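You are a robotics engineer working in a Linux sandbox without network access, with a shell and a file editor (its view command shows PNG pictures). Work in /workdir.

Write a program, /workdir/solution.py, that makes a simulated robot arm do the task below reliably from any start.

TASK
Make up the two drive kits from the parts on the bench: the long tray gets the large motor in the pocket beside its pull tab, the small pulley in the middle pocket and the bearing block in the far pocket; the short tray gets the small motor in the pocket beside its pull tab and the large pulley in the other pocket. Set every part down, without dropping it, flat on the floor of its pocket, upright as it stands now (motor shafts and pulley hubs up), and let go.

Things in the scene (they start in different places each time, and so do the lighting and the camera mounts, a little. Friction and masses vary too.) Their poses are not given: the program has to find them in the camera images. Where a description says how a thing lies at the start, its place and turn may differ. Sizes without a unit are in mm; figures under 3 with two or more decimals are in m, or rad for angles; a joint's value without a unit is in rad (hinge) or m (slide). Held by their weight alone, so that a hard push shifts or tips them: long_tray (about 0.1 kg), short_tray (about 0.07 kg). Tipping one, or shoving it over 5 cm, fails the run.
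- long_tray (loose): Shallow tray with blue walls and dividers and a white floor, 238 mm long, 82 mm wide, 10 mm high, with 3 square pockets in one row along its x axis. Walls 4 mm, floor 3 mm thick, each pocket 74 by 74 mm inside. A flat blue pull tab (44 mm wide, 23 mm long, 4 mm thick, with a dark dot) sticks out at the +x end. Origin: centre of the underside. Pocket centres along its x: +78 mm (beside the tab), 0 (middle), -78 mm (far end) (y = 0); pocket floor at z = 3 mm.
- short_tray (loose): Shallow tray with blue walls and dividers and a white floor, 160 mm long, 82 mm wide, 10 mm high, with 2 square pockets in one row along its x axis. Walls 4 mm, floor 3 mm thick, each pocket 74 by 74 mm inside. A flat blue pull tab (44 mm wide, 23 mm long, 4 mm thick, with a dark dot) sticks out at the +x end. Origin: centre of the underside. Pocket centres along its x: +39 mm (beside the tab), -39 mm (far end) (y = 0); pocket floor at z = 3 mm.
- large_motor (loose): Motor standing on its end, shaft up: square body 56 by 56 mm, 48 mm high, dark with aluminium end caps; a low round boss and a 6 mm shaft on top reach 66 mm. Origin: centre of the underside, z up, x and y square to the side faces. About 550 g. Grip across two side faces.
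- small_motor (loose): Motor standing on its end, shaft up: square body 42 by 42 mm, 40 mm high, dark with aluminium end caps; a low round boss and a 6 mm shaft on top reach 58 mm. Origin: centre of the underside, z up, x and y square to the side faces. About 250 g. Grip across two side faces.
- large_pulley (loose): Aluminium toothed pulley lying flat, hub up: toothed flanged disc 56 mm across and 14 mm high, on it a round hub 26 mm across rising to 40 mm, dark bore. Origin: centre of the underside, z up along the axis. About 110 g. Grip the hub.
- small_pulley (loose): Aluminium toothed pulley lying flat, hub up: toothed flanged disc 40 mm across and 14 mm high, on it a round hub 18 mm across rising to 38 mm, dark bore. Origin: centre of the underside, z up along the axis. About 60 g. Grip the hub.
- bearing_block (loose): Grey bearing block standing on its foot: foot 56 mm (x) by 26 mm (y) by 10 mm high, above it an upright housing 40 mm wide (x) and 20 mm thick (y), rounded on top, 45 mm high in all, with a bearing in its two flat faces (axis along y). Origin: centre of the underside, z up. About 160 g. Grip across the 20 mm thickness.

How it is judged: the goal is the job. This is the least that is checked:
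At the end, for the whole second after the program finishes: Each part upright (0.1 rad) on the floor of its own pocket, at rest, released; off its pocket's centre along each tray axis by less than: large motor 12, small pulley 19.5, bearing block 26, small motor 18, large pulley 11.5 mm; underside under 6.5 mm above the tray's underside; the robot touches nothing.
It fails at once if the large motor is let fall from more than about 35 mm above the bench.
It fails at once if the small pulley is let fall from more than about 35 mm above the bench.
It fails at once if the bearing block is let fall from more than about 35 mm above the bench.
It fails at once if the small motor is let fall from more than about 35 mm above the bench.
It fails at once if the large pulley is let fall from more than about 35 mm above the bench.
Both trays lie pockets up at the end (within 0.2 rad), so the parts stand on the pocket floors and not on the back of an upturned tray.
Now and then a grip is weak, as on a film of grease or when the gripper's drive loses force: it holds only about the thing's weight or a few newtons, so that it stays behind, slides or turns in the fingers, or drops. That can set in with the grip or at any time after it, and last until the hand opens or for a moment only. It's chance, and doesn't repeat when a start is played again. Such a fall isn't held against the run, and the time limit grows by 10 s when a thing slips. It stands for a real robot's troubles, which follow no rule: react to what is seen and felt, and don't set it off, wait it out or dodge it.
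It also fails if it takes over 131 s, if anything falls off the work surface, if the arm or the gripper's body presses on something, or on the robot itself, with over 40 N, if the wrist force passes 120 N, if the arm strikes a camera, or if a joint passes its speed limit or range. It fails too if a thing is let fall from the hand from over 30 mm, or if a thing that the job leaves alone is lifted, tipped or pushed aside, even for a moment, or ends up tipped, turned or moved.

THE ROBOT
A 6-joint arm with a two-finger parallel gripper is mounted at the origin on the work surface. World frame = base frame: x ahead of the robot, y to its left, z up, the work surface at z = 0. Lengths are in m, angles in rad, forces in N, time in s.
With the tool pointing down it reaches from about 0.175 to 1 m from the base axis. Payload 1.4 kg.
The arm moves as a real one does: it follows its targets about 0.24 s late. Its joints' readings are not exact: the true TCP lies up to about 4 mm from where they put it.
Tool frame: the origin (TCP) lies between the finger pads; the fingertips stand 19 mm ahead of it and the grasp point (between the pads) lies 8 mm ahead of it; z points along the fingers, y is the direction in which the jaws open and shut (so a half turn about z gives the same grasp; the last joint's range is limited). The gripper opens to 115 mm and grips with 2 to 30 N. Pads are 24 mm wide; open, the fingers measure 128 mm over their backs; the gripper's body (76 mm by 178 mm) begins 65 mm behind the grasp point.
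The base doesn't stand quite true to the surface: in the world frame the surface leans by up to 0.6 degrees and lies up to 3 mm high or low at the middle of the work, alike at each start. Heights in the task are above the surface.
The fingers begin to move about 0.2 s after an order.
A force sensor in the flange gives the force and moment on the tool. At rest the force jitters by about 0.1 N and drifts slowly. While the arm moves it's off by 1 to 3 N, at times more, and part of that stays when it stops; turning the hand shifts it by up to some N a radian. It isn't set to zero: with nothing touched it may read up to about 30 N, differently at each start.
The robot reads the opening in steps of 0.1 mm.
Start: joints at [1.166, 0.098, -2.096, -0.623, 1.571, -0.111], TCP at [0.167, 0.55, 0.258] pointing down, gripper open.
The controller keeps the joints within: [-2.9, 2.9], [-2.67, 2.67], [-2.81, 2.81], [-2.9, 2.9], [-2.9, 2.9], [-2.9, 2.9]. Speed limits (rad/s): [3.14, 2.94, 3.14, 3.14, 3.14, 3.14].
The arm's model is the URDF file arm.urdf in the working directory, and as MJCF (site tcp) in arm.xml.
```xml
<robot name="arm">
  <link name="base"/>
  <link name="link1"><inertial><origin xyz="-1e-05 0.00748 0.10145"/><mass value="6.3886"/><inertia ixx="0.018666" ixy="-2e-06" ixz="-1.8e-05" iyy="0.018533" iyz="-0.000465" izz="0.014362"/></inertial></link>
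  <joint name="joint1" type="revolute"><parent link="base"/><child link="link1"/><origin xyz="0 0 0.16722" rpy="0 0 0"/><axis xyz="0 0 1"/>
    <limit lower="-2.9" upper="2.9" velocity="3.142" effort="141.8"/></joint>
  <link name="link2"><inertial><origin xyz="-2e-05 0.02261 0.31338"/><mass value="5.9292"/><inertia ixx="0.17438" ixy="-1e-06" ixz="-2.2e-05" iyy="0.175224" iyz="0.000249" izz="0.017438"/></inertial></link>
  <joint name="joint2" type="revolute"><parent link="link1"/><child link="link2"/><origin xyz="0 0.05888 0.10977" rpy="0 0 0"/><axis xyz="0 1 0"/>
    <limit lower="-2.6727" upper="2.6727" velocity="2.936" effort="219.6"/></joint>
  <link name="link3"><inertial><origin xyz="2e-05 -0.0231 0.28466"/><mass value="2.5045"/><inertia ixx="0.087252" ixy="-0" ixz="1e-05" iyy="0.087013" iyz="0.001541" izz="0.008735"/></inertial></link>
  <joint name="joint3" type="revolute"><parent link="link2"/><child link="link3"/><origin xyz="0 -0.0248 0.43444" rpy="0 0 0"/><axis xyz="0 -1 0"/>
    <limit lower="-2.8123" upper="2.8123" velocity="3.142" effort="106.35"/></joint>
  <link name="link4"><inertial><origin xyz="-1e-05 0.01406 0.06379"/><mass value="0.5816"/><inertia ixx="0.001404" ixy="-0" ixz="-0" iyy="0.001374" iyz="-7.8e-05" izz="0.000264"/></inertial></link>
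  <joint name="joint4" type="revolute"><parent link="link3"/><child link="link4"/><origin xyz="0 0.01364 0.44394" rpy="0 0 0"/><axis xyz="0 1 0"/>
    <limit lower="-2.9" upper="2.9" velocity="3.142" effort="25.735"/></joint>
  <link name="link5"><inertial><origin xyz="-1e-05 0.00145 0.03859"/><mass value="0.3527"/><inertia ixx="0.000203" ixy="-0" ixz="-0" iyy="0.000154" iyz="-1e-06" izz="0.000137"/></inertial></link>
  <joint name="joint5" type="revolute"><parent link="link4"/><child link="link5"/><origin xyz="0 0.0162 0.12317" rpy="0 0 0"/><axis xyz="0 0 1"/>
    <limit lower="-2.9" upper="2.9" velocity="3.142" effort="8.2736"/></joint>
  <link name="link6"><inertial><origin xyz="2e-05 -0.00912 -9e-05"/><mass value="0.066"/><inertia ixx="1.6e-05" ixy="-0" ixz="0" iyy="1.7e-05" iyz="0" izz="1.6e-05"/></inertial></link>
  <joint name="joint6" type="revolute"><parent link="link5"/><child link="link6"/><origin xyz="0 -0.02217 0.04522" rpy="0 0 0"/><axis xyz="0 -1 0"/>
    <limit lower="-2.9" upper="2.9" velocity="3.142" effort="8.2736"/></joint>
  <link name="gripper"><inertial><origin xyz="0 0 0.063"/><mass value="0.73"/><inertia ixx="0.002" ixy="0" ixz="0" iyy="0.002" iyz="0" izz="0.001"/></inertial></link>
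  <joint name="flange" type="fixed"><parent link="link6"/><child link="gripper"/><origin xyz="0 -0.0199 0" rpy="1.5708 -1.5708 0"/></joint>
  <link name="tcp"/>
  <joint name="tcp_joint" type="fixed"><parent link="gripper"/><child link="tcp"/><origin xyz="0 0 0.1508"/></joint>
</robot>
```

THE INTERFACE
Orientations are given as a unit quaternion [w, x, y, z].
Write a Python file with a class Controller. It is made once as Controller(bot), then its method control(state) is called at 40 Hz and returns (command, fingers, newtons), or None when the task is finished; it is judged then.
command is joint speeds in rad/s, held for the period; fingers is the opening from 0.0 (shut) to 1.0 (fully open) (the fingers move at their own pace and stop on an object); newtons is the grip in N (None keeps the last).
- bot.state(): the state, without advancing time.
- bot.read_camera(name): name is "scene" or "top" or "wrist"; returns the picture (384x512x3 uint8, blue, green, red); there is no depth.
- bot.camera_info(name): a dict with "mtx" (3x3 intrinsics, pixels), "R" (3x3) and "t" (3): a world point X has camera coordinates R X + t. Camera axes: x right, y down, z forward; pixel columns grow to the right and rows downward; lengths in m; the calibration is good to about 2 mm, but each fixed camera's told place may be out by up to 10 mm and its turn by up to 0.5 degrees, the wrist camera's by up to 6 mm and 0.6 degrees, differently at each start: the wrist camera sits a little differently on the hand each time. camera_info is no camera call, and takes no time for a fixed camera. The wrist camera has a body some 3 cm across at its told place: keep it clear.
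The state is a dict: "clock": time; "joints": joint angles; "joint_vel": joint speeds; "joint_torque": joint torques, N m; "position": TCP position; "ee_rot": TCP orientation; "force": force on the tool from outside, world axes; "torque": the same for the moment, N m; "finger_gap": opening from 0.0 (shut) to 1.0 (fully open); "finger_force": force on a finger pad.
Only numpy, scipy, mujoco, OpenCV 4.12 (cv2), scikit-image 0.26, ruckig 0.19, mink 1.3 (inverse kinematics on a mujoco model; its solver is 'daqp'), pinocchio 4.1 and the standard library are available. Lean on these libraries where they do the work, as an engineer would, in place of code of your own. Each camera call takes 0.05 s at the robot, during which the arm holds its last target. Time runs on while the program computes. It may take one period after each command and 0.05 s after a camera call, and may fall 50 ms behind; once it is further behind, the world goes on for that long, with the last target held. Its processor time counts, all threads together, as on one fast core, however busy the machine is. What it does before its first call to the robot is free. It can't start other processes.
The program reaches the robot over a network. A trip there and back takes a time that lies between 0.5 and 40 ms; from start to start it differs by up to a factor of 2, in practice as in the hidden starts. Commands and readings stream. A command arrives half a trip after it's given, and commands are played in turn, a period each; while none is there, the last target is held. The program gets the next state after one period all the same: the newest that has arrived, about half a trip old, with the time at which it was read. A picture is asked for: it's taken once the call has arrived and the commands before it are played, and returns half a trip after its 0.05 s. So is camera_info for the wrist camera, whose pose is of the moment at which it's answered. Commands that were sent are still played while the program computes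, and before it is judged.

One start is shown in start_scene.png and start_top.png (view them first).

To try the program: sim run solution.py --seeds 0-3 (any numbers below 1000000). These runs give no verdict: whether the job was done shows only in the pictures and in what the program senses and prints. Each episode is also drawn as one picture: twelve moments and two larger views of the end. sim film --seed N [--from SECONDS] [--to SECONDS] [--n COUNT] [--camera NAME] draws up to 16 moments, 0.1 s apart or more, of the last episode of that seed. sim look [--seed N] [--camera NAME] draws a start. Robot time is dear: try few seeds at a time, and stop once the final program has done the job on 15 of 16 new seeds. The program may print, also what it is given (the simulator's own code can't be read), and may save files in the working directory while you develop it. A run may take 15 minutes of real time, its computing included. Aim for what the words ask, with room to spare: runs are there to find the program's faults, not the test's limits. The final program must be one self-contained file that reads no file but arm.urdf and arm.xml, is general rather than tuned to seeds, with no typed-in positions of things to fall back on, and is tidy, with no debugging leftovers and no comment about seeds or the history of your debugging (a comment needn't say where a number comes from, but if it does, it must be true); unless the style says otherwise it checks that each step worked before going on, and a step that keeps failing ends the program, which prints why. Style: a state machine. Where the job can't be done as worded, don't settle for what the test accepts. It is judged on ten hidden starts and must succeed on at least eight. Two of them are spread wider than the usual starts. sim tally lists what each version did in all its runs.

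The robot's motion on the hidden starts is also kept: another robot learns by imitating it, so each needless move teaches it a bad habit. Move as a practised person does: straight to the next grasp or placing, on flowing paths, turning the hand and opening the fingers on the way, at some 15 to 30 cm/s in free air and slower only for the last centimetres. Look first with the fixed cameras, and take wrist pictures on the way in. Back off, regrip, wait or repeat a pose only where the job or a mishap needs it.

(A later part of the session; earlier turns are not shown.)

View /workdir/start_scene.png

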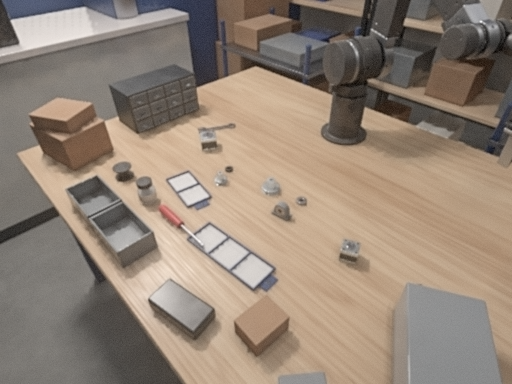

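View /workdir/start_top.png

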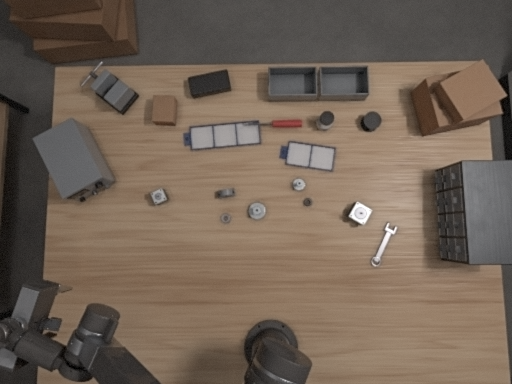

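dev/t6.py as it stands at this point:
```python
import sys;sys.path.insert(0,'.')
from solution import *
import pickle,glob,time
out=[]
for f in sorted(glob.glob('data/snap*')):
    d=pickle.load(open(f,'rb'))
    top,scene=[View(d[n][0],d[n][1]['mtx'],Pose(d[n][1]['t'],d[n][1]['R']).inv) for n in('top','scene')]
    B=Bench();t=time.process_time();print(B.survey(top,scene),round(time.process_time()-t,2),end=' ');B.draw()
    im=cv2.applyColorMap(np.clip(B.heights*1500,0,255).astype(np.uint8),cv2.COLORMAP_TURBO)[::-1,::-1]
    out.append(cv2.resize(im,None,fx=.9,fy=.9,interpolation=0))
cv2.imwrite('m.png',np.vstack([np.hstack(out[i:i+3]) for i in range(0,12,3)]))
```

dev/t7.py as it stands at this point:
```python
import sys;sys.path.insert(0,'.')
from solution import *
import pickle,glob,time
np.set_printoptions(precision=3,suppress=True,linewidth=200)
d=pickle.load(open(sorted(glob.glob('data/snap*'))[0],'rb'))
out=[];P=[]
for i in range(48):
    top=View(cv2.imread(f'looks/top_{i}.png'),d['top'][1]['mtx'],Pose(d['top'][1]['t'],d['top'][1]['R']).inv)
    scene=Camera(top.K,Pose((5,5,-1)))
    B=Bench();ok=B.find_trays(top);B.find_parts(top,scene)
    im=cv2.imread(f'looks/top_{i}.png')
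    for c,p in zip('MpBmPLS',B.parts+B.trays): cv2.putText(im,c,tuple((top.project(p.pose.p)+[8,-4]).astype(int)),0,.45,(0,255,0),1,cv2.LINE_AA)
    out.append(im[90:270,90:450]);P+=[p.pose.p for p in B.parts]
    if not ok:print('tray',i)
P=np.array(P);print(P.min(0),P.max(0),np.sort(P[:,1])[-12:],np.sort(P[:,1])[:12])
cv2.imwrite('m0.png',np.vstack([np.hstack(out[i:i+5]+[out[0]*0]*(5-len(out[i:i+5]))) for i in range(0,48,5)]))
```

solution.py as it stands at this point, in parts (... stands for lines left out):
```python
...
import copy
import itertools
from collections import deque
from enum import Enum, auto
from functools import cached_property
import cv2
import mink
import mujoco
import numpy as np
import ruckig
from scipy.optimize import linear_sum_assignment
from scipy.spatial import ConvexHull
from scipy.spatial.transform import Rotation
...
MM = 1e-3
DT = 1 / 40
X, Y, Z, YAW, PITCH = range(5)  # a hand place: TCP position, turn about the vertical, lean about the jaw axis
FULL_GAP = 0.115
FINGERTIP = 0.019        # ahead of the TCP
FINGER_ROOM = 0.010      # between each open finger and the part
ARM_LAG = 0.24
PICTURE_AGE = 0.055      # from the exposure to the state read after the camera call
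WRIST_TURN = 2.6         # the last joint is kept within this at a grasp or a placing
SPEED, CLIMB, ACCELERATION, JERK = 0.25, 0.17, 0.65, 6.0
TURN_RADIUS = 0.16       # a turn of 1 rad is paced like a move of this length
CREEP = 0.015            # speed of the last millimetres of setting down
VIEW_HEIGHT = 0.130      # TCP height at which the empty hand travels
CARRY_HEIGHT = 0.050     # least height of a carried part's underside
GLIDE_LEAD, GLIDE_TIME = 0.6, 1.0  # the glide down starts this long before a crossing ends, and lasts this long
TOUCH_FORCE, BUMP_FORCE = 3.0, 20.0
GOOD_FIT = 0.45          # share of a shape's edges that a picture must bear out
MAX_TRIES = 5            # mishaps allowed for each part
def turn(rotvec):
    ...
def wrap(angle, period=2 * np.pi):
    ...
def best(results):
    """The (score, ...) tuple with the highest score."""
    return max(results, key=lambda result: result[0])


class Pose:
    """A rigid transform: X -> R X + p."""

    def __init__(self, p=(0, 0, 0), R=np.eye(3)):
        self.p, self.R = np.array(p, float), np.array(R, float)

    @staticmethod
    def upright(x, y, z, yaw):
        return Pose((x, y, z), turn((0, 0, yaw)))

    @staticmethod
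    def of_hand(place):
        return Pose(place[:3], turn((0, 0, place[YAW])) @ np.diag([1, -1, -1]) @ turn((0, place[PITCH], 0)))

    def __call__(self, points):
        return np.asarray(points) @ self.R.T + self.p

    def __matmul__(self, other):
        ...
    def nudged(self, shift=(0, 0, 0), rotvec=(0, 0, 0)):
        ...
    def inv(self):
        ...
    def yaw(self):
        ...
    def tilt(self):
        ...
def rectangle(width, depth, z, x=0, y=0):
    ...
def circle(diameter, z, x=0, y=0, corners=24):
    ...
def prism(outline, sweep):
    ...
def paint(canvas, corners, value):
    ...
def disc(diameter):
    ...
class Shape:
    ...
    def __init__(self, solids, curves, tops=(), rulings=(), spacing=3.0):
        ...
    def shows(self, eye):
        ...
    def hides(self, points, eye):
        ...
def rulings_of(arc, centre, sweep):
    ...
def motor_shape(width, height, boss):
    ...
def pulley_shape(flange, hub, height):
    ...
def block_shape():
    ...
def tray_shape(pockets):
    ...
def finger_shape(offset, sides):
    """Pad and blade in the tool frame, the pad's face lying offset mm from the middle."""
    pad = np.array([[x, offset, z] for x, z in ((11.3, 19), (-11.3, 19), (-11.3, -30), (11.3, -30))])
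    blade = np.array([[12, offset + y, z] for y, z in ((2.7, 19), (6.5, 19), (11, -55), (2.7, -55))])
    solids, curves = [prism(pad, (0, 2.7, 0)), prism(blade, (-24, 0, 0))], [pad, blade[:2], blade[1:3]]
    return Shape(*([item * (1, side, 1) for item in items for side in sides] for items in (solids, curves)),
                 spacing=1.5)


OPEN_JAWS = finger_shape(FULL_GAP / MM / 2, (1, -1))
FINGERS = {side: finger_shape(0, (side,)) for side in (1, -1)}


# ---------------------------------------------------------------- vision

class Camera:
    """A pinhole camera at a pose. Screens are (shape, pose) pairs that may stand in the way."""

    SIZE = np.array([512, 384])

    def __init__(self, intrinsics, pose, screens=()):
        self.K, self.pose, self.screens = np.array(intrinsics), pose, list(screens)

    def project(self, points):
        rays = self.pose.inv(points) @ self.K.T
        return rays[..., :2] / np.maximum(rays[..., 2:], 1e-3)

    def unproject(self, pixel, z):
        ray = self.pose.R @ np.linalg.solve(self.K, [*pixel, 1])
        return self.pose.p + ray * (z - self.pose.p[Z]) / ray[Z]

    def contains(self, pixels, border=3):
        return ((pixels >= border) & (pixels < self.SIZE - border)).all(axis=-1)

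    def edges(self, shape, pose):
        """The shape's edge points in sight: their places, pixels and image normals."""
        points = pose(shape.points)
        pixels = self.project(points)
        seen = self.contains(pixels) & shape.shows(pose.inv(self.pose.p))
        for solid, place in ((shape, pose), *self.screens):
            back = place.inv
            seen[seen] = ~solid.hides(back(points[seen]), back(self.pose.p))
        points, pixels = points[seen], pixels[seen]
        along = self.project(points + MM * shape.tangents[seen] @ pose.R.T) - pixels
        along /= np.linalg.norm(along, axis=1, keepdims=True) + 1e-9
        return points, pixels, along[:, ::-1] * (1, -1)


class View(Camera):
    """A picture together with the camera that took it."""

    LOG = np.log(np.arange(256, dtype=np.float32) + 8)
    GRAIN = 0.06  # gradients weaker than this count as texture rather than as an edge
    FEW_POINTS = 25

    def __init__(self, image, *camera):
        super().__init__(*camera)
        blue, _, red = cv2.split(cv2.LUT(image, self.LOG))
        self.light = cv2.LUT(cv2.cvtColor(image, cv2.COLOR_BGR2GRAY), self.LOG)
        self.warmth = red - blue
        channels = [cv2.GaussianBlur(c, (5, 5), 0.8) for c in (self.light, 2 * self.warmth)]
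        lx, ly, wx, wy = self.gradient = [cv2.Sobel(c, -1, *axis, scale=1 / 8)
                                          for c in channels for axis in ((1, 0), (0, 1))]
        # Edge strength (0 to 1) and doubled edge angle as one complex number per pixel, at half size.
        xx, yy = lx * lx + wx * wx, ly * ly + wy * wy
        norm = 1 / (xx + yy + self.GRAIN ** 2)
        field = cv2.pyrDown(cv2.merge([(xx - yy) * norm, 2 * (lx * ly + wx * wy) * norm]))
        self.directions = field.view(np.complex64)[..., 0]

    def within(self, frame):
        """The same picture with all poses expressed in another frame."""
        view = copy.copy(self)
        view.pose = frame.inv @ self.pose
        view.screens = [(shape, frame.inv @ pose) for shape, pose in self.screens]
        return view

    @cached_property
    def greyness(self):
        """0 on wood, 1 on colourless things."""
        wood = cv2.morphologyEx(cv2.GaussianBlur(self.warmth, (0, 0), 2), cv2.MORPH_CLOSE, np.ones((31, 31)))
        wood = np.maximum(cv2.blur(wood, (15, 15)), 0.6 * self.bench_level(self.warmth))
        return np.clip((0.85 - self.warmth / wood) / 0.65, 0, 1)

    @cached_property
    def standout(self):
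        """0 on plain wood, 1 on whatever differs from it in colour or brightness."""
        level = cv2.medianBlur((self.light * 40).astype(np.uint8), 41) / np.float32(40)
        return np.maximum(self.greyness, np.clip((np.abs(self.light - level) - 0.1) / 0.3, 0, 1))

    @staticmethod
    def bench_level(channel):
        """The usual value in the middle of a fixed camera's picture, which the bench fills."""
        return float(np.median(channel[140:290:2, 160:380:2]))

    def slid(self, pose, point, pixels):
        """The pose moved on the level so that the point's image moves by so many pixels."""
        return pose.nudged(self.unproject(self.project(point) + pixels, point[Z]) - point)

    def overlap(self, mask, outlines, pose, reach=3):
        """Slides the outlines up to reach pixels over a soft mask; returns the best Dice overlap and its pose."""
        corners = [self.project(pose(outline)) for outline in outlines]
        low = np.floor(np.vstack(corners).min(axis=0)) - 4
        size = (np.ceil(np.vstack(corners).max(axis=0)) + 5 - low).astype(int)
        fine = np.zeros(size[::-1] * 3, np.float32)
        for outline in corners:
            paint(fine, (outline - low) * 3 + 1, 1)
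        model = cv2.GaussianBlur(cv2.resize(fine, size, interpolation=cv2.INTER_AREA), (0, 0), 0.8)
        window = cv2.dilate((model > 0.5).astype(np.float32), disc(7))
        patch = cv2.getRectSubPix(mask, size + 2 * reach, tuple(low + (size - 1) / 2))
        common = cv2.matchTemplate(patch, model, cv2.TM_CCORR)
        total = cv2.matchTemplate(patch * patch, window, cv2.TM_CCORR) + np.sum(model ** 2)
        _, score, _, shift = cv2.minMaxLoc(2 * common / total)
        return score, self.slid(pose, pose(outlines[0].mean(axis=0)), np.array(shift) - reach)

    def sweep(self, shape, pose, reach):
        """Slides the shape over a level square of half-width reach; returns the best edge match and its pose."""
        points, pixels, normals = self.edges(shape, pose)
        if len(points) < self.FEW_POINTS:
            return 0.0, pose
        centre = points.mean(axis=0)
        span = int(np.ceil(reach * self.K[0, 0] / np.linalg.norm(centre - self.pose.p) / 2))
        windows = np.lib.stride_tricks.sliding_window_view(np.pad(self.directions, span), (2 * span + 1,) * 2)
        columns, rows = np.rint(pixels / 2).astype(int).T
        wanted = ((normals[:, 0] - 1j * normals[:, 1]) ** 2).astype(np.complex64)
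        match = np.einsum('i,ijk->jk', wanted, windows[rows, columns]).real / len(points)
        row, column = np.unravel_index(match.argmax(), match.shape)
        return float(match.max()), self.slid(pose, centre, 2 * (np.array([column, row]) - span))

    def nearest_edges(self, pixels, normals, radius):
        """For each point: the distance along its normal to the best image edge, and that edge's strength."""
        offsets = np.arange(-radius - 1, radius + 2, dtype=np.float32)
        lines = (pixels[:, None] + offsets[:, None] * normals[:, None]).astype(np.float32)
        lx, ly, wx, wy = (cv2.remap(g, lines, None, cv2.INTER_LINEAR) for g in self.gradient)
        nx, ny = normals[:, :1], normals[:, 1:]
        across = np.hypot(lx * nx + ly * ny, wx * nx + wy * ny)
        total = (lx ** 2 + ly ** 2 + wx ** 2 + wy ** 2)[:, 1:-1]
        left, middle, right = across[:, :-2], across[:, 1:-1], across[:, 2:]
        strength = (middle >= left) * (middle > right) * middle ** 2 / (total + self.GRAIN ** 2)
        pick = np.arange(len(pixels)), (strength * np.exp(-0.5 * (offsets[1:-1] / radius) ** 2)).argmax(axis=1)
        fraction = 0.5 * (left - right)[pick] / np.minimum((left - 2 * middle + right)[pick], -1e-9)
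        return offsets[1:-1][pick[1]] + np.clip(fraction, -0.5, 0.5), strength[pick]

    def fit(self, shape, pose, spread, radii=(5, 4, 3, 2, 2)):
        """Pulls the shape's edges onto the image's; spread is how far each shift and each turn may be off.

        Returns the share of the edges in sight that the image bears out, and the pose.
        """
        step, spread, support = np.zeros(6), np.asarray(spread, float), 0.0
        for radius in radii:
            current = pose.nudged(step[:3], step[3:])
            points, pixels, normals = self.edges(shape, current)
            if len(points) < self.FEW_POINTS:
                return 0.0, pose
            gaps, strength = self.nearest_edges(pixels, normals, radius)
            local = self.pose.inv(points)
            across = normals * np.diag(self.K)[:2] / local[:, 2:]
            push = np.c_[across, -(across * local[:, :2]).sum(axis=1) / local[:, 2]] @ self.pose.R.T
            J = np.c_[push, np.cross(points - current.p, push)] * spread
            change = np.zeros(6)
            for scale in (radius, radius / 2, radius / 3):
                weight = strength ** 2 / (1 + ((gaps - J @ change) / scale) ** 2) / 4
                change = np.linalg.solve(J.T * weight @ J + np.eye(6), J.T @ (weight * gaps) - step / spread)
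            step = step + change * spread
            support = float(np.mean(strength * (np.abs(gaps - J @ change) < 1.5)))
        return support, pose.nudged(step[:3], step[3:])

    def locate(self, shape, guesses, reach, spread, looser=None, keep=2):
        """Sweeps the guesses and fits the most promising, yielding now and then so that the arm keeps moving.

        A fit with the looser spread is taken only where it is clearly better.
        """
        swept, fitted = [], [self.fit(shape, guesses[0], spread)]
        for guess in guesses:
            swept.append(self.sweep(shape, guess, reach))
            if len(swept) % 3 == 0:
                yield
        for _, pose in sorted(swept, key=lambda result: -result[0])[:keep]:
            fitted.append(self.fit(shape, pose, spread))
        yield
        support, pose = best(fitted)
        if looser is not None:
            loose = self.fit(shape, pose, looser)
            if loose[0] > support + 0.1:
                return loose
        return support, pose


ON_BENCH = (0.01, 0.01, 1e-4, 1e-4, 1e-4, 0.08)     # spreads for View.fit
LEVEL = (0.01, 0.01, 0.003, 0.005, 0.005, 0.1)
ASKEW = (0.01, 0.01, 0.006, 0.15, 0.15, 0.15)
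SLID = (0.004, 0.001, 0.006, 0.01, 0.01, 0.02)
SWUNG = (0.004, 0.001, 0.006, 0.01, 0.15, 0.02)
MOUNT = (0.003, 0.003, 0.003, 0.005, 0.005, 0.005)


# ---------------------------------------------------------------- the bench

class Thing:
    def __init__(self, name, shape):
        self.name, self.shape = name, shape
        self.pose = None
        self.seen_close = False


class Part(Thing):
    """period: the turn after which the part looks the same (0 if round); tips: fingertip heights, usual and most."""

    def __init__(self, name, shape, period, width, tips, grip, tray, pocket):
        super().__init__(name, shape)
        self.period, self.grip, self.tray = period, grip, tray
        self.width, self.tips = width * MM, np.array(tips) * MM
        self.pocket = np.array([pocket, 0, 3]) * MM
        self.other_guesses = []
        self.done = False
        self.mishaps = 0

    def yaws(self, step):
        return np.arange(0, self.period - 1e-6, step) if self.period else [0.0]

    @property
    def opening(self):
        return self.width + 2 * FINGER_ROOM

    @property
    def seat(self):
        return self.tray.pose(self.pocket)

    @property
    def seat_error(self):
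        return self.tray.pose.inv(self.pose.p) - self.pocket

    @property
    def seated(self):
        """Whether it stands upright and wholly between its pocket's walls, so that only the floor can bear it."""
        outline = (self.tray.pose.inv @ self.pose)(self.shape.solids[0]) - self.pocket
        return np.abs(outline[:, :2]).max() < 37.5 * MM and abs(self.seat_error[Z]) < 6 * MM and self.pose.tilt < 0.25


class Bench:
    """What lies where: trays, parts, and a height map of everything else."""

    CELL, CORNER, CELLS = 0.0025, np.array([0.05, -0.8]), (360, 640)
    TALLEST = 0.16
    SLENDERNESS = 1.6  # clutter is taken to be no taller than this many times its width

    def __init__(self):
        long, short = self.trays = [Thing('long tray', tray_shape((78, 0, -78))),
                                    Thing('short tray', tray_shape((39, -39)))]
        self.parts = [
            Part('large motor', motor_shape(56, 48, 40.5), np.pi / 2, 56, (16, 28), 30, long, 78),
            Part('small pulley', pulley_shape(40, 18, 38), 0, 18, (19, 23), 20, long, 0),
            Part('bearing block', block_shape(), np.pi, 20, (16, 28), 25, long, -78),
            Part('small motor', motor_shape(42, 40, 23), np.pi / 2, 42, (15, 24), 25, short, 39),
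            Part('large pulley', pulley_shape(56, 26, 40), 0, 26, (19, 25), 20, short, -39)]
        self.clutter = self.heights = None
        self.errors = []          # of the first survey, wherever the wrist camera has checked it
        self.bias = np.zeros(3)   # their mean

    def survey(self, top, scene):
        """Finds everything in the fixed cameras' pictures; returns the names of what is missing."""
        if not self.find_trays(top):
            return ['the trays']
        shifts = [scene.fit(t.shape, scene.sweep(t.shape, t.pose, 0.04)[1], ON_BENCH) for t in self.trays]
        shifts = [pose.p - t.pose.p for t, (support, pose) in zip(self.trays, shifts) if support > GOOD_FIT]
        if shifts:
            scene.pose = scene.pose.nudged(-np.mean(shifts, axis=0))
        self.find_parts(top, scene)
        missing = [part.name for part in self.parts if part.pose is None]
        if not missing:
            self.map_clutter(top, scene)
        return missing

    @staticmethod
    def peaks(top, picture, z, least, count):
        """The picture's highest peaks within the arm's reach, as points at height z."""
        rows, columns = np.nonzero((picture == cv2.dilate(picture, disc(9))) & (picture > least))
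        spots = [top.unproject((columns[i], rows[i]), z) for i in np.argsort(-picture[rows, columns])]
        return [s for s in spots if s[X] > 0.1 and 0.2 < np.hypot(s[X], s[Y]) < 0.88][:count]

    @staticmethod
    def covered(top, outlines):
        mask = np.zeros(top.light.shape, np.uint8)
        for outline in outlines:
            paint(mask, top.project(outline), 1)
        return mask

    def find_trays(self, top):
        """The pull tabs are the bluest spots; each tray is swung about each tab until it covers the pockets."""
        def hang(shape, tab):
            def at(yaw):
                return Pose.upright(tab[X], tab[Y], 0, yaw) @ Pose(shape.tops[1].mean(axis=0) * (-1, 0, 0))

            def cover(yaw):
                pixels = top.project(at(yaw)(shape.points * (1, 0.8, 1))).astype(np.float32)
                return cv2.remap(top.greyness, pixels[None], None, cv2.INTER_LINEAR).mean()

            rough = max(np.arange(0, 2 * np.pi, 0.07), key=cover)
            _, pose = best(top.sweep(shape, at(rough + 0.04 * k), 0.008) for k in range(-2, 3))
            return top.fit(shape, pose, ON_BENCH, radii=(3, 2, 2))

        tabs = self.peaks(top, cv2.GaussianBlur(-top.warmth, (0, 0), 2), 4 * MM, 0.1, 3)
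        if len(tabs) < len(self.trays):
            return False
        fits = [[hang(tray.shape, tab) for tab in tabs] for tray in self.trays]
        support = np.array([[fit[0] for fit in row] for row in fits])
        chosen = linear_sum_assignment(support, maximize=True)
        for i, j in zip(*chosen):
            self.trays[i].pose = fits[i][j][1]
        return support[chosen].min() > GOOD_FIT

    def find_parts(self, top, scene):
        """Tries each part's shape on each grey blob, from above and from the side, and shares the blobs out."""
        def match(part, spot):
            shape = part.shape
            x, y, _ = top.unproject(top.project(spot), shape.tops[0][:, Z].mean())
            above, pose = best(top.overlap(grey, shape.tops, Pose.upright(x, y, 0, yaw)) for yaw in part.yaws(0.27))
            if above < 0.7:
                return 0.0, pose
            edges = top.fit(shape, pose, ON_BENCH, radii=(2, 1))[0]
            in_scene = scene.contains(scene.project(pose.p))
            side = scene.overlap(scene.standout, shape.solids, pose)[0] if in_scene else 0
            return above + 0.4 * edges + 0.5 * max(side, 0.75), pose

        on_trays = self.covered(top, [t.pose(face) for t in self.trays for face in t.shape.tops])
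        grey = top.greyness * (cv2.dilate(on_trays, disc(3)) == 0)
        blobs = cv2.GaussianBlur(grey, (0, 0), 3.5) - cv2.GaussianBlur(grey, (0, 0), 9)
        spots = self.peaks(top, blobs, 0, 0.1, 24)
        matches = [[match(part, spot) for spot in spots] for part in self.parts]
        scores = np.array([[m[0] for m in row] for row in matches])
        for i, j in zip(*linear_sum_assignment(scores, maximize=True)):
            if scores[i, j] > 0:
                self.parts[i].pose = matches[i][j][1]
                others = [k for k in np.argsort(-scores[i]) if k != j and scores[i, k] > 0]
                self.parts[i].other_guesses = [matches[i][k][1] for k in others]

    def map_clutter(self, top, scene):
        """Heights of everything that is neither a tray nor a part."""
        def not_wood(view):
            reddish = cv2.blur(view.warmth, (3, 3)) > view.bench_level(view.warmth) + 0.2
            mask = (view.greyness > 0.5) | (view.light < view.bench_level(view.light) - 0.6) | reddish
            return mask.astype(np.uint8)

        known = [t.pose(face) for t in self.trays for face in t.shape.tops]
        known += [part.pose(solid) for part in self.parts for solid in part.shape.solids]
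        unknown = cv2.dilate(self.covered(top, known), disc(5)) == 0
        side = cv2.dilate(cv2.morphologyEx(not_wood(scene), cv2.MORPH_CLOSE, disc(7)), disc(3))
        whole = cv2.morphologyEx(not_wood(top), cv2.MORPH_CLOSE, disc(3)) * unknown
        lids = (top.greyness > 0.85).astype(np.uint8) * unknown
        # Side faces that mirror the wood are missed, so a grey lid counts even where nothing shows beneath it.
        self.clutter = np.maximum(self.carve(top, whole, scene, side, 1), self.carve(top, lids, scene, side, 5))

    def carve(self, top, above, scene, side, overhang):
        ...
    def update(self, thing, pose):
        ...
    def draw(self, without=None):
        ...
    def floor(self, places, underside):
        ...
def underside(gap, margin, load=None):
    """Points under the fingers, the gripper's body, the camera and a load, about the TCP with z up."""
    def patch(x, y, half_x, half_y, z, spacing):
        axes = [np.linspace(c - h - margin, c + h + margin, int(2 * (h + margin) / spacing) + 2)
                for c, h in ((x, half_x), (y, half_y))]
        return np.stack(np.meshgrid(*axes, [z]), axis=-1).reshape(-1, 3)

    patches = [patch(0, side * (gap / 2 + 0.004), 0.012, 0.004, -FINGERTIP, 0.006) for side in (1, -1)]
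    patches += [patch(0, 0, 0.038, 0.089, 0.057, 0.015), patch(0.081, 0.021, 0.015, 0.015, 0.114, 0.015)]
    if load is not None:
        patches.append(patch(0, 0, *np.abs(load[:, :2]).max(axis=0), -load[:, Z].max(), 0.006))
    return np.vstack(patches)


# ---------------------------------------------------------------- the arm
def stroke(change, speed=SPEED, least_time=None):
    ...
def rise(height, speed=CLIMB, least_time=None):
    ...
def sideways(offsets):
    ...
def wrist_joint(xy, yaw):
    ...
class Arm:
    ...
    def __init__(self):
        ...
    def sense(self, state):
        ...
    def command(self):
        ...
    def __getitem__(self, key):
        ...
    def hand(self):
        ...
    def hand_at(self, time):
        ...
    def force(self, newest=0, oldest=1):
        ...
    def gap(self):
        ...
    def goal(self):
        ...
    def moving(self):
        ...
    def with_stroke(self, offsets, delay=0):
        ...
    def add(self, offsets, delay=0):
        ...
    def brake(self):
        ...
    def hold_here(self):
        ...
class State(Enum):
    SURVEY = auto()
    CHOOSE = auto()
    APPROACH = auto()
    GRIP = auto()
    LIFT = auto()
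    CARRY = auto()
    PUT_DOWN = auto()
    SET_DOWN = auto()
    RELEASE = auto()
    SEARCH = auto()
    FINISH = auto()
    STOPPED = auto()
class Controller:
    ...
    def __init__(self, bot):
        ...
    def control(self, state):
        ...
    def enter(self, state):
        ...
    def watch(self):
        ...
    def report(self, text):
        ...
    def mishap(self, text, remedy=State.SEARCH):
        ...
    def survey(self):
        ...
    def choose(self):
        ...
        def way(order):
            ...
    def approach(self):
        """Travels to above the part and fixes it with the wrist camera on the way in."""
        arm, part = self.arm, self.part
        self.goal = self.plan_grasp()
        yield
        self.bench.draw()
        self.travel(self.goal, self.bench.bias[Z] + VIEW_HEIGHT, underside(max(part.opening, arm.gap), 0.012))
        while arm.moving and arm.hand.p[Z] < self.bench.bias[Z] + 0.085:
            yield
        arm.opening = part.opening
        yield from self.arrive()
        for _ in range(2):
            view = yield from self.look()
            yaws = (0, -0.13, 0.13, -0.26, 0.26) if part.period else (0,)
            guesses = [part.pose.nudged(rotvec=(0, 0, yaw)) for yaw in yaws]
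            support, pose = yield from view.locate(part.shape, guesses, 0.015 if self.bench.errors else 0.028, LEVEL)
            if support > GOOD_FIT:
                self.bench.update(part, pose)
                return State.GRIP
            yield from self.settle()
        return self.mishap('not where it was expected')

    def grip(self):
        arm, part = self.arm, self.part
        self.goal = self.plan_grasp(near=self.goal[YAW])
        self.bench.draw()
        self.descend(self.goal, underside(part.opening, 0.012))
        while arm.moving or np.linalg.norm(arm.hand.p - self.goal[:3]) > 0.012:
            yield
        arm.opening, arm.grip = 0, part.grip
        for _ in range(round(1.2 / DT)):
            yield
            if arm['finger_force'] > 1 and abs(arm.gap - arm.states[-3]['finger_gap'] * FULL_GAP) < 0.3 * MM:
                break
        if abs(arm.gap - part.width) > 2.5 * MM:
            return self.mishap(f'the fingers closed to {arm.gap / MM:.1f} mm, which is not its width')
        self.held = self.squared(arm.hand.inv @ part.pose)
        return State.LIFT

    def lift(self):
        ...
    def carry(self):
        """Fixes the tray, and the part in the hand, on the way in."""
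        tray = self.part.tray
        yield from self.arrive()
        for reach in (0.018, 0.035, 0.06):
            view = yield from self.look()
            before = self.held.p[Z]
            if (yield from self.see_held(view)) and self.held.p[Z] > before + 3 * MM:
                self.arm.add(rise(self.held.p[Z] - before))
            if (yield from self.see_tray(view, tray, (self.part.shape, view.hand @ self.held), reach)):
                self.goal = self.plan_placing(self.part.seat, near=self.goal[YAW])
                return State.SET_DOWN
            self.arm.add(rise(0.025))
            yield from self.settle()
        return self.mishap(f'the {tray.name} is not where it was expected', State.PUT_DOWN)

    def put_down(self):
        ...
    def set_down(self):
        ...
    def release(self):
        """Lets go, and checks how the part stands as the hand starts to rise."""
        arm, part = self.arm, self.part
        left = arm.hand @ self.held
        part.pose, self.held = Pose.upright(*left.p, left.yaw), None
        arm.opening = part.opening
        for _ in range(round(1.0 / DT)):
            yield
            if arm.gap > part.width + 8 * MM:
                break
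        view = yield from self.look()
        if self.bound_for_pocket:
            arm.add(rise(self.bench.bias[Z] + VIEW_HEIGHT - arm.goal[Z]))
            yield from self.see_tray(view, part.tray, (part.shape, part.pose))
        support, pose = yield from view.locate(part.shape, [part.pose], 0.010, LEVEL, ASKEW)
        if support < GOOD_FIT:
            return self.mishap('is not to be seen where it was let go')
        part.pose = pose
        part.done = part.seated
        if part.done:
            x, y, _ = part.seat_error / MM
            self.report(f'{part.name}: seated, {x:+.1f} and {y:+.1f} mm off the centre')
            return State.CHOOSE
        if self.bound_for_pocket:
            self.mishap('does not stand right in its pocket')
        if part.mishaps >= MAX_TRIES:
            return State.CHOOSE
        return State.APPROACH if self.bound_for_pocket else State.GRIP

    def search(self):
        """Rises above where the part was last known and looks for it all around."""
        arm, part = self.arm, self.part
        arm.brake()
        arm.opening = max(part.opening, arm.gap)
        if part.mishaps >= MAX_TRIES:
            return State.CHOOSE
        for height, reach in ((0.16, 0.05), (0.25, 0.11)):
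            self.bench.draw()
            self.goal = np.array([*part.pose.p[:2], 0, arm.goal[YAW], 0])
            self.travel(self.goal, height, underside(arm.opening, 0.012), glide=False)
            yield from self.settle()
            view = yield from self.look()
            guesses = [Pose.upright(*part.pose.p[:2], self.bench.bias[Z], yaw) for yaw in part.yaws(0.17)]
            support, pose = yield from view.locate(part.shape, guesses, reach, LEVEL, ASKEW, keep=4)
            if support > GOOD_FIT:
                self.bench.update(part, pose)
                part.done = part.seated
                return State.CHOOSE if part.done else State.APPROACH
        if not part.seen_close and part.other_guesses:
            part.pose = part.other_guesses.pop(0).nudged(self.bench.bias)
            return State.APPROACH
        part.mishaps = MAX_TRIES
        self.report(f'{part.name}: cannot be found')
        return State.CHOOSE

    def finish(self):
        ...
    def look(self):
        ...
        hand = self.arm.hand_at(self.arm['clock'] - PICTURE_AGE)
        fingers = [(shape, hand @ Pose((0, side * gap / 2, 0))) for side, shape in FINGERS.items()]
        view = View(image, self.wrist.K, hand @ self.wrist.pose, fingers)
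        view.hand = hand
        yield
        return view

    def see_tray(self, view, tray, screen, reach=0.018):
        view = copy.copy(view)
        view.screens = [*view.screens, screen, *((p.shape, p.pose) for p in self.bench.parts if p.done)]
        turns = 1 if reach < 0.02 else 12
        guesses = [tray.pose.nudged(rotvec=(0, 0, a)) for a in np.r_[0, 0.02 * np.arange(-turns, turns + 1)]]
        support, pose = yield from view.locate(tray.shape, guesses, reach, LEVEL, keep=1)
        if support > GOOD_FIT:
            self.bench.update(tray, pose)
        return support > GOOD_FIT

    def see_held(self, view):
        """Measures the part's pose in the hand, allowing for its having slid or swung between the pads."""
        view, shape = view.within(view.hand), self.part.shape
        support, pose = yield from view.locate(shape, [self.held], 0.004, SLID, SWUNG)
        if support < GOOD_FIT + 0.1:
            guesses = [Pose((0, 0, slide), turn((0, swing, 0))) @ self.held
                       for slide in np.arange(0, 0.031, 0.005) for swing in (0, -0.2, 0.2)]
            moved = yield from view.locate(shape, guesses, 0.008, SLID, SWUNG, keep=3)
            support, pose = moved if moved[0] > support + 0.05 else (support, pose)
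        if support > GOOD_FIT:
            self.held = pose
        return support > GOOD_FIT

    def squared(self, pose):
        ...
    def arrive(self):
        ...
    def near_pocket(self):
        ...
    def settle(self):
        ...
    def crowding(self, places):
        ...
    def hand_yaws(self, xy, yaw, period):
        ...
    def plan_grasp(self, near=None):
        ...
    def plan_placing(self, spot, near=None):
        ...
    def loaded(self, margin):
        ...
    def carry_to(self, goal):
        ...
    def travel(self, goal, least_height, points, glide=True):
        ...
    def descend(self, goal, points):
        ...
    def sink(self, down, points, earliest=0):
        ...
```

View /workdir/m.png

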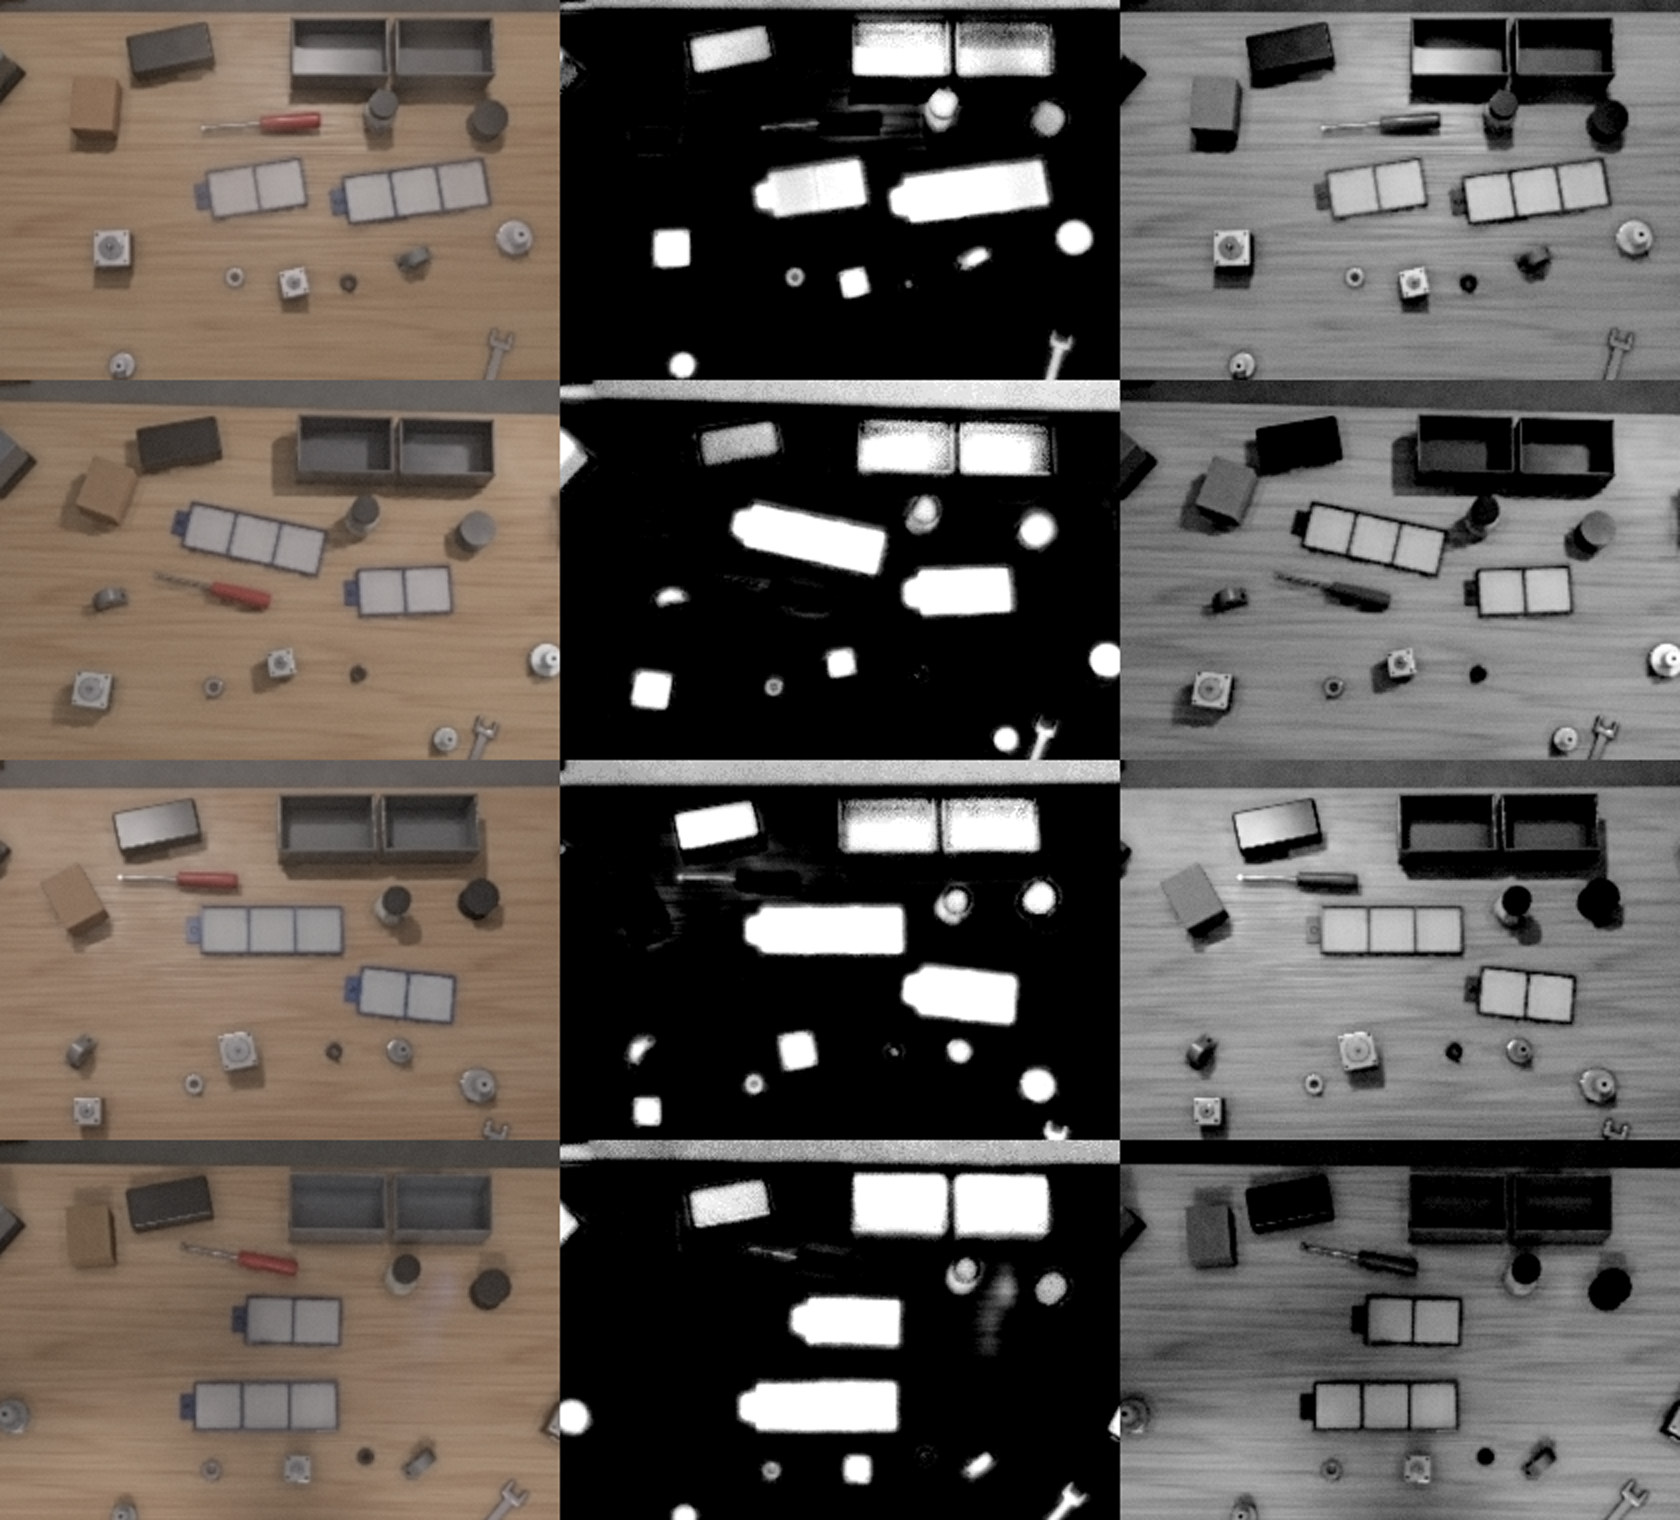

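```bash
cd /workdir; python3 - <<'EOF'
s=open('solution.py').read()
def rep(a,b):
    global s
    assert s.count(a)==1,(s.count(a),a); s=s.replace(a,b)
def between(a,b,new):
    global s
    i=s.index(a);j=s.index(b,i) if b else len(s); s=s[:i]+new+s[j:]
between("    def find_trays","    def find_parts",'''    def find_trays(self, top):
        """Tries each tray's shape, tab at either end, on each broad grey patch, and shares the patches out."""
        def match(shape, x, y, yaw):
            above, pose = best(top.overlap(top.greyness, shape.tops, Pose.upright(x, y, 0, yaw + half), reach=6)
                               for half in (0, np.pi))
            _, pose = best(top.sweep(shape, pose.nudged(rotvec=(0, 0, a)), 0.006) for a in (-0.04, 0, 0.04))
            edges, pose = top.fit(shape, pose, ON_BENCH, radii=(3, 2, 2))
            return (above + edges if above > 0.85 and edges > GOOD_FIT else 0.0), pose

        patches = []
        cores = cv2.erode((top.greyness > 0.6).astype(np.uint8), disc(17))
        for contour in cv2.findContours(cores, cv2.RETR_EXTERNAL, cv2.CHAIN_APPROX_SIMPLE)[0]:
            a, b, c, _ = (top.unproject(corner, 0.01) for corner in cv2.boxPoints(cv2.minAreaRect(contour)))
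            middle, side = (a + c) / 2, max(a - b, b - c, key=np.linalg.norm)
            if self.within_reach(middle) and 0.06 < np.linalg.norm(side) < 0.26:
                patches.append((middle[X], middle[Y], np.arctan2(side[Y], side[X])))
        self.share_out(self.trays, [[match(tray.shape, *patch) for patch in patches] for tray in self.trays])

    @staticmethod
    def share_out(things, matches):
        """Gives each thing a different one of its (score, pose) matches, and keeps its others in reserve."""
        scores = np.array([[score for score, _ in row] for row in matches])
        for i, j in zip(*linear_sum_assignment(scores, maximize=True)):
            if scores[i, j] > 0:
                things[i].pose = matches[i][j][1]
                things[i].other_guesses = [matches[i][k][1] for k in np.argsort(-scores[i]) if k != j and scores[i, k]]

''')
between("        spots = self.peaks(top, blobs","    def map_clutter",'''        rows, columns = np.nonzero((blobs == cv2.dilate(blobs, disc(9))) & (blobs > 0.1))
        spots = [(columns[i], rows[i]) for i in np.argsort(-blobs[rows, columns])]
        spots = [spot for spot in spots if self.within_reach(top.unproject(spot, 0))][:24]
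        self.share_out(self.parts, [[match(part, spot) for spot in spots] for part in self.parts])

''')
rep("top.unproject(top.project(spot), shape.tops","top.unproject(spot, shape.tops")
between("    def peaks(","    @staticmethod\n    def covered",'''    def within_reach(point):
        return point[X] > 0.1 and 0.2 < np.hypot(point[X], point[Y]) < 0.9

''')
rep('''        if not self.find_trays(top):
            return ['the trays']
''','''        self.find_trays(top)
        if missing := [tray.name for tray in self.trays if tray.pose is None]:
            return missing
''')
rep("        self.other_guesses = []\n","")
rep("        self.pose = None\n        self.seen_close","        self.pose, self.other_guesses = None, []\n        self.seen_close")
rep("top.greyness > 0.85","top.greyness > 0.75")
rep('''    patches = [patch(0, side * (gap / 2 + 0.004), 0.012, 0.004, -FINGERTIP, 0.006) for side in (1, -1)]
    patches += [patch(0, 0, 0.038, 0.089, 0.057, 0.015), patch(0.081, 0.021, 0.015, 0.015, 0.114, 0.015)]
''','''    patches = [patch(0, 0, 0.012, gap / 2 + 0.008, -FINGERTIP, 0.005), patch(0, 0, 0.038, 0.089, 0.057, 0.015),
               patch(0.081, 0.021, 0.015, 0.015, 0.114, 0.015)]
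''')
rep("Points under the fingers,","Points under the fingers and the gap between them,")
rep("56, (16, 28)","56, (16, 33)");rep("18, (19, 23)","18, (19, 26)");rep("20, (16, 28)","20, (16, 31)");rep("42, (15, 24)","42, (15, 27)");rep("26, (19, 25)","26, (19, 28)")
rep("underside(max(part.opening, arm.gap), 0.012))","underside(part.opening, 0.012))")
rep('''        self.bench.draw()
        self.travel(self.goal, self.bench.bias[Z] + VIEW_HEIGHT''','''        self.bench.draw()
        self.travel(self.goal, self.bench.bias[Z] + VIEW_HEIGHT''')
rep("underside(part.opening, 0.012))\n        while arm.moving and arm.hand.p[Z] <","underside(max(part.opening, arm.gap), 0.012))\n        while arm.moving and arm.hand.p[Z] <")
rep('''            support, pose = yield from view.locate(part.shape, guesses, reach, LEVEL, ASKEW, keep=4)
            if support > GOOD_FIT:
''','''            yield from self.check_neighbours(view)
            support, pose = yield from view.locate(part.shape, guesses, reach, LEVEL, ASKEW, keep=4)
            taken = any(p is not part and p.seen_close and np.linalg.norm(p.pose.p - pose.p) < 0.02
                        for p in self.bench.parts)
            if support > GOOD_FIT and not taken:
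''')
rep('''    def see_held(''','''    def check_neighbours(self, view):
        """After a fall: looks again at the trays and the seated parts near it, which may have been knocked."""
        def near(thing):
            return thing.seen_close and np.linalg.norm(thing.pose.p - self.part.pose.p) < 0.13

        for tray in filter(near, self.bench.trays):
            yield from self.see_tray(view, tray, [], reach=0.03)
        for part in [p for p in self.bench.parts if p.done and near(p)]:
            support, pose = yield from view.locate(part.shape, [part.pose], 0.02, LEVEL, ASKEW)
            if support > GOOD_FIT:
                part.pose = pose
                part.done = part.seated

    def see_held(''')
rep("def see_tray(self, view, tray, screen, reach=0.018):","def see_tray(self, view, tray, screens, reach=0.018):")
rep("[*view.screens, screen, *(","[*view.screens, *screens, *(")
rep("(self.part.shape, view.hand @ self.held), reach","[(self.part.shape, view.hand @ self.held)], reach")
rep("part.tray, (part.shape, part.pose))","part.tray, [(part.shape, part.pose)])")
open('solution.py','w').write(s)
EOF
sed -i 's/ok=B.find_trays(top);/B.find_trays(top);ok=1;/' dev/t7.py;  OMP_NUM_THREADS=1 python3 dev/t7.py;  OMP_NUM_THREADS=1 python3 dev/t6.py
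```

View /workdir/m0.png

```text
[ 0.314 -0.474  0.   ] [0.626 0.522 0.   ] [0.446 0.458 0.46  0.46  0.462 0.463 0.472 0.483 0.485 0.502 0.512 0.522] [-0.474 -0.465 -0.461 -0.458 -0.434 -0.432 -0.426 -0.424 -0.412 -0.401 -0.398 -0.375]
[] 0.8 [] 0.87 [] 0.79 [] 0.76 [] 0.79 [] 0.89 [] 1.02 [] 0.84 [] 0.71 [] 1.06 [] 1.22 [] 0.75
```

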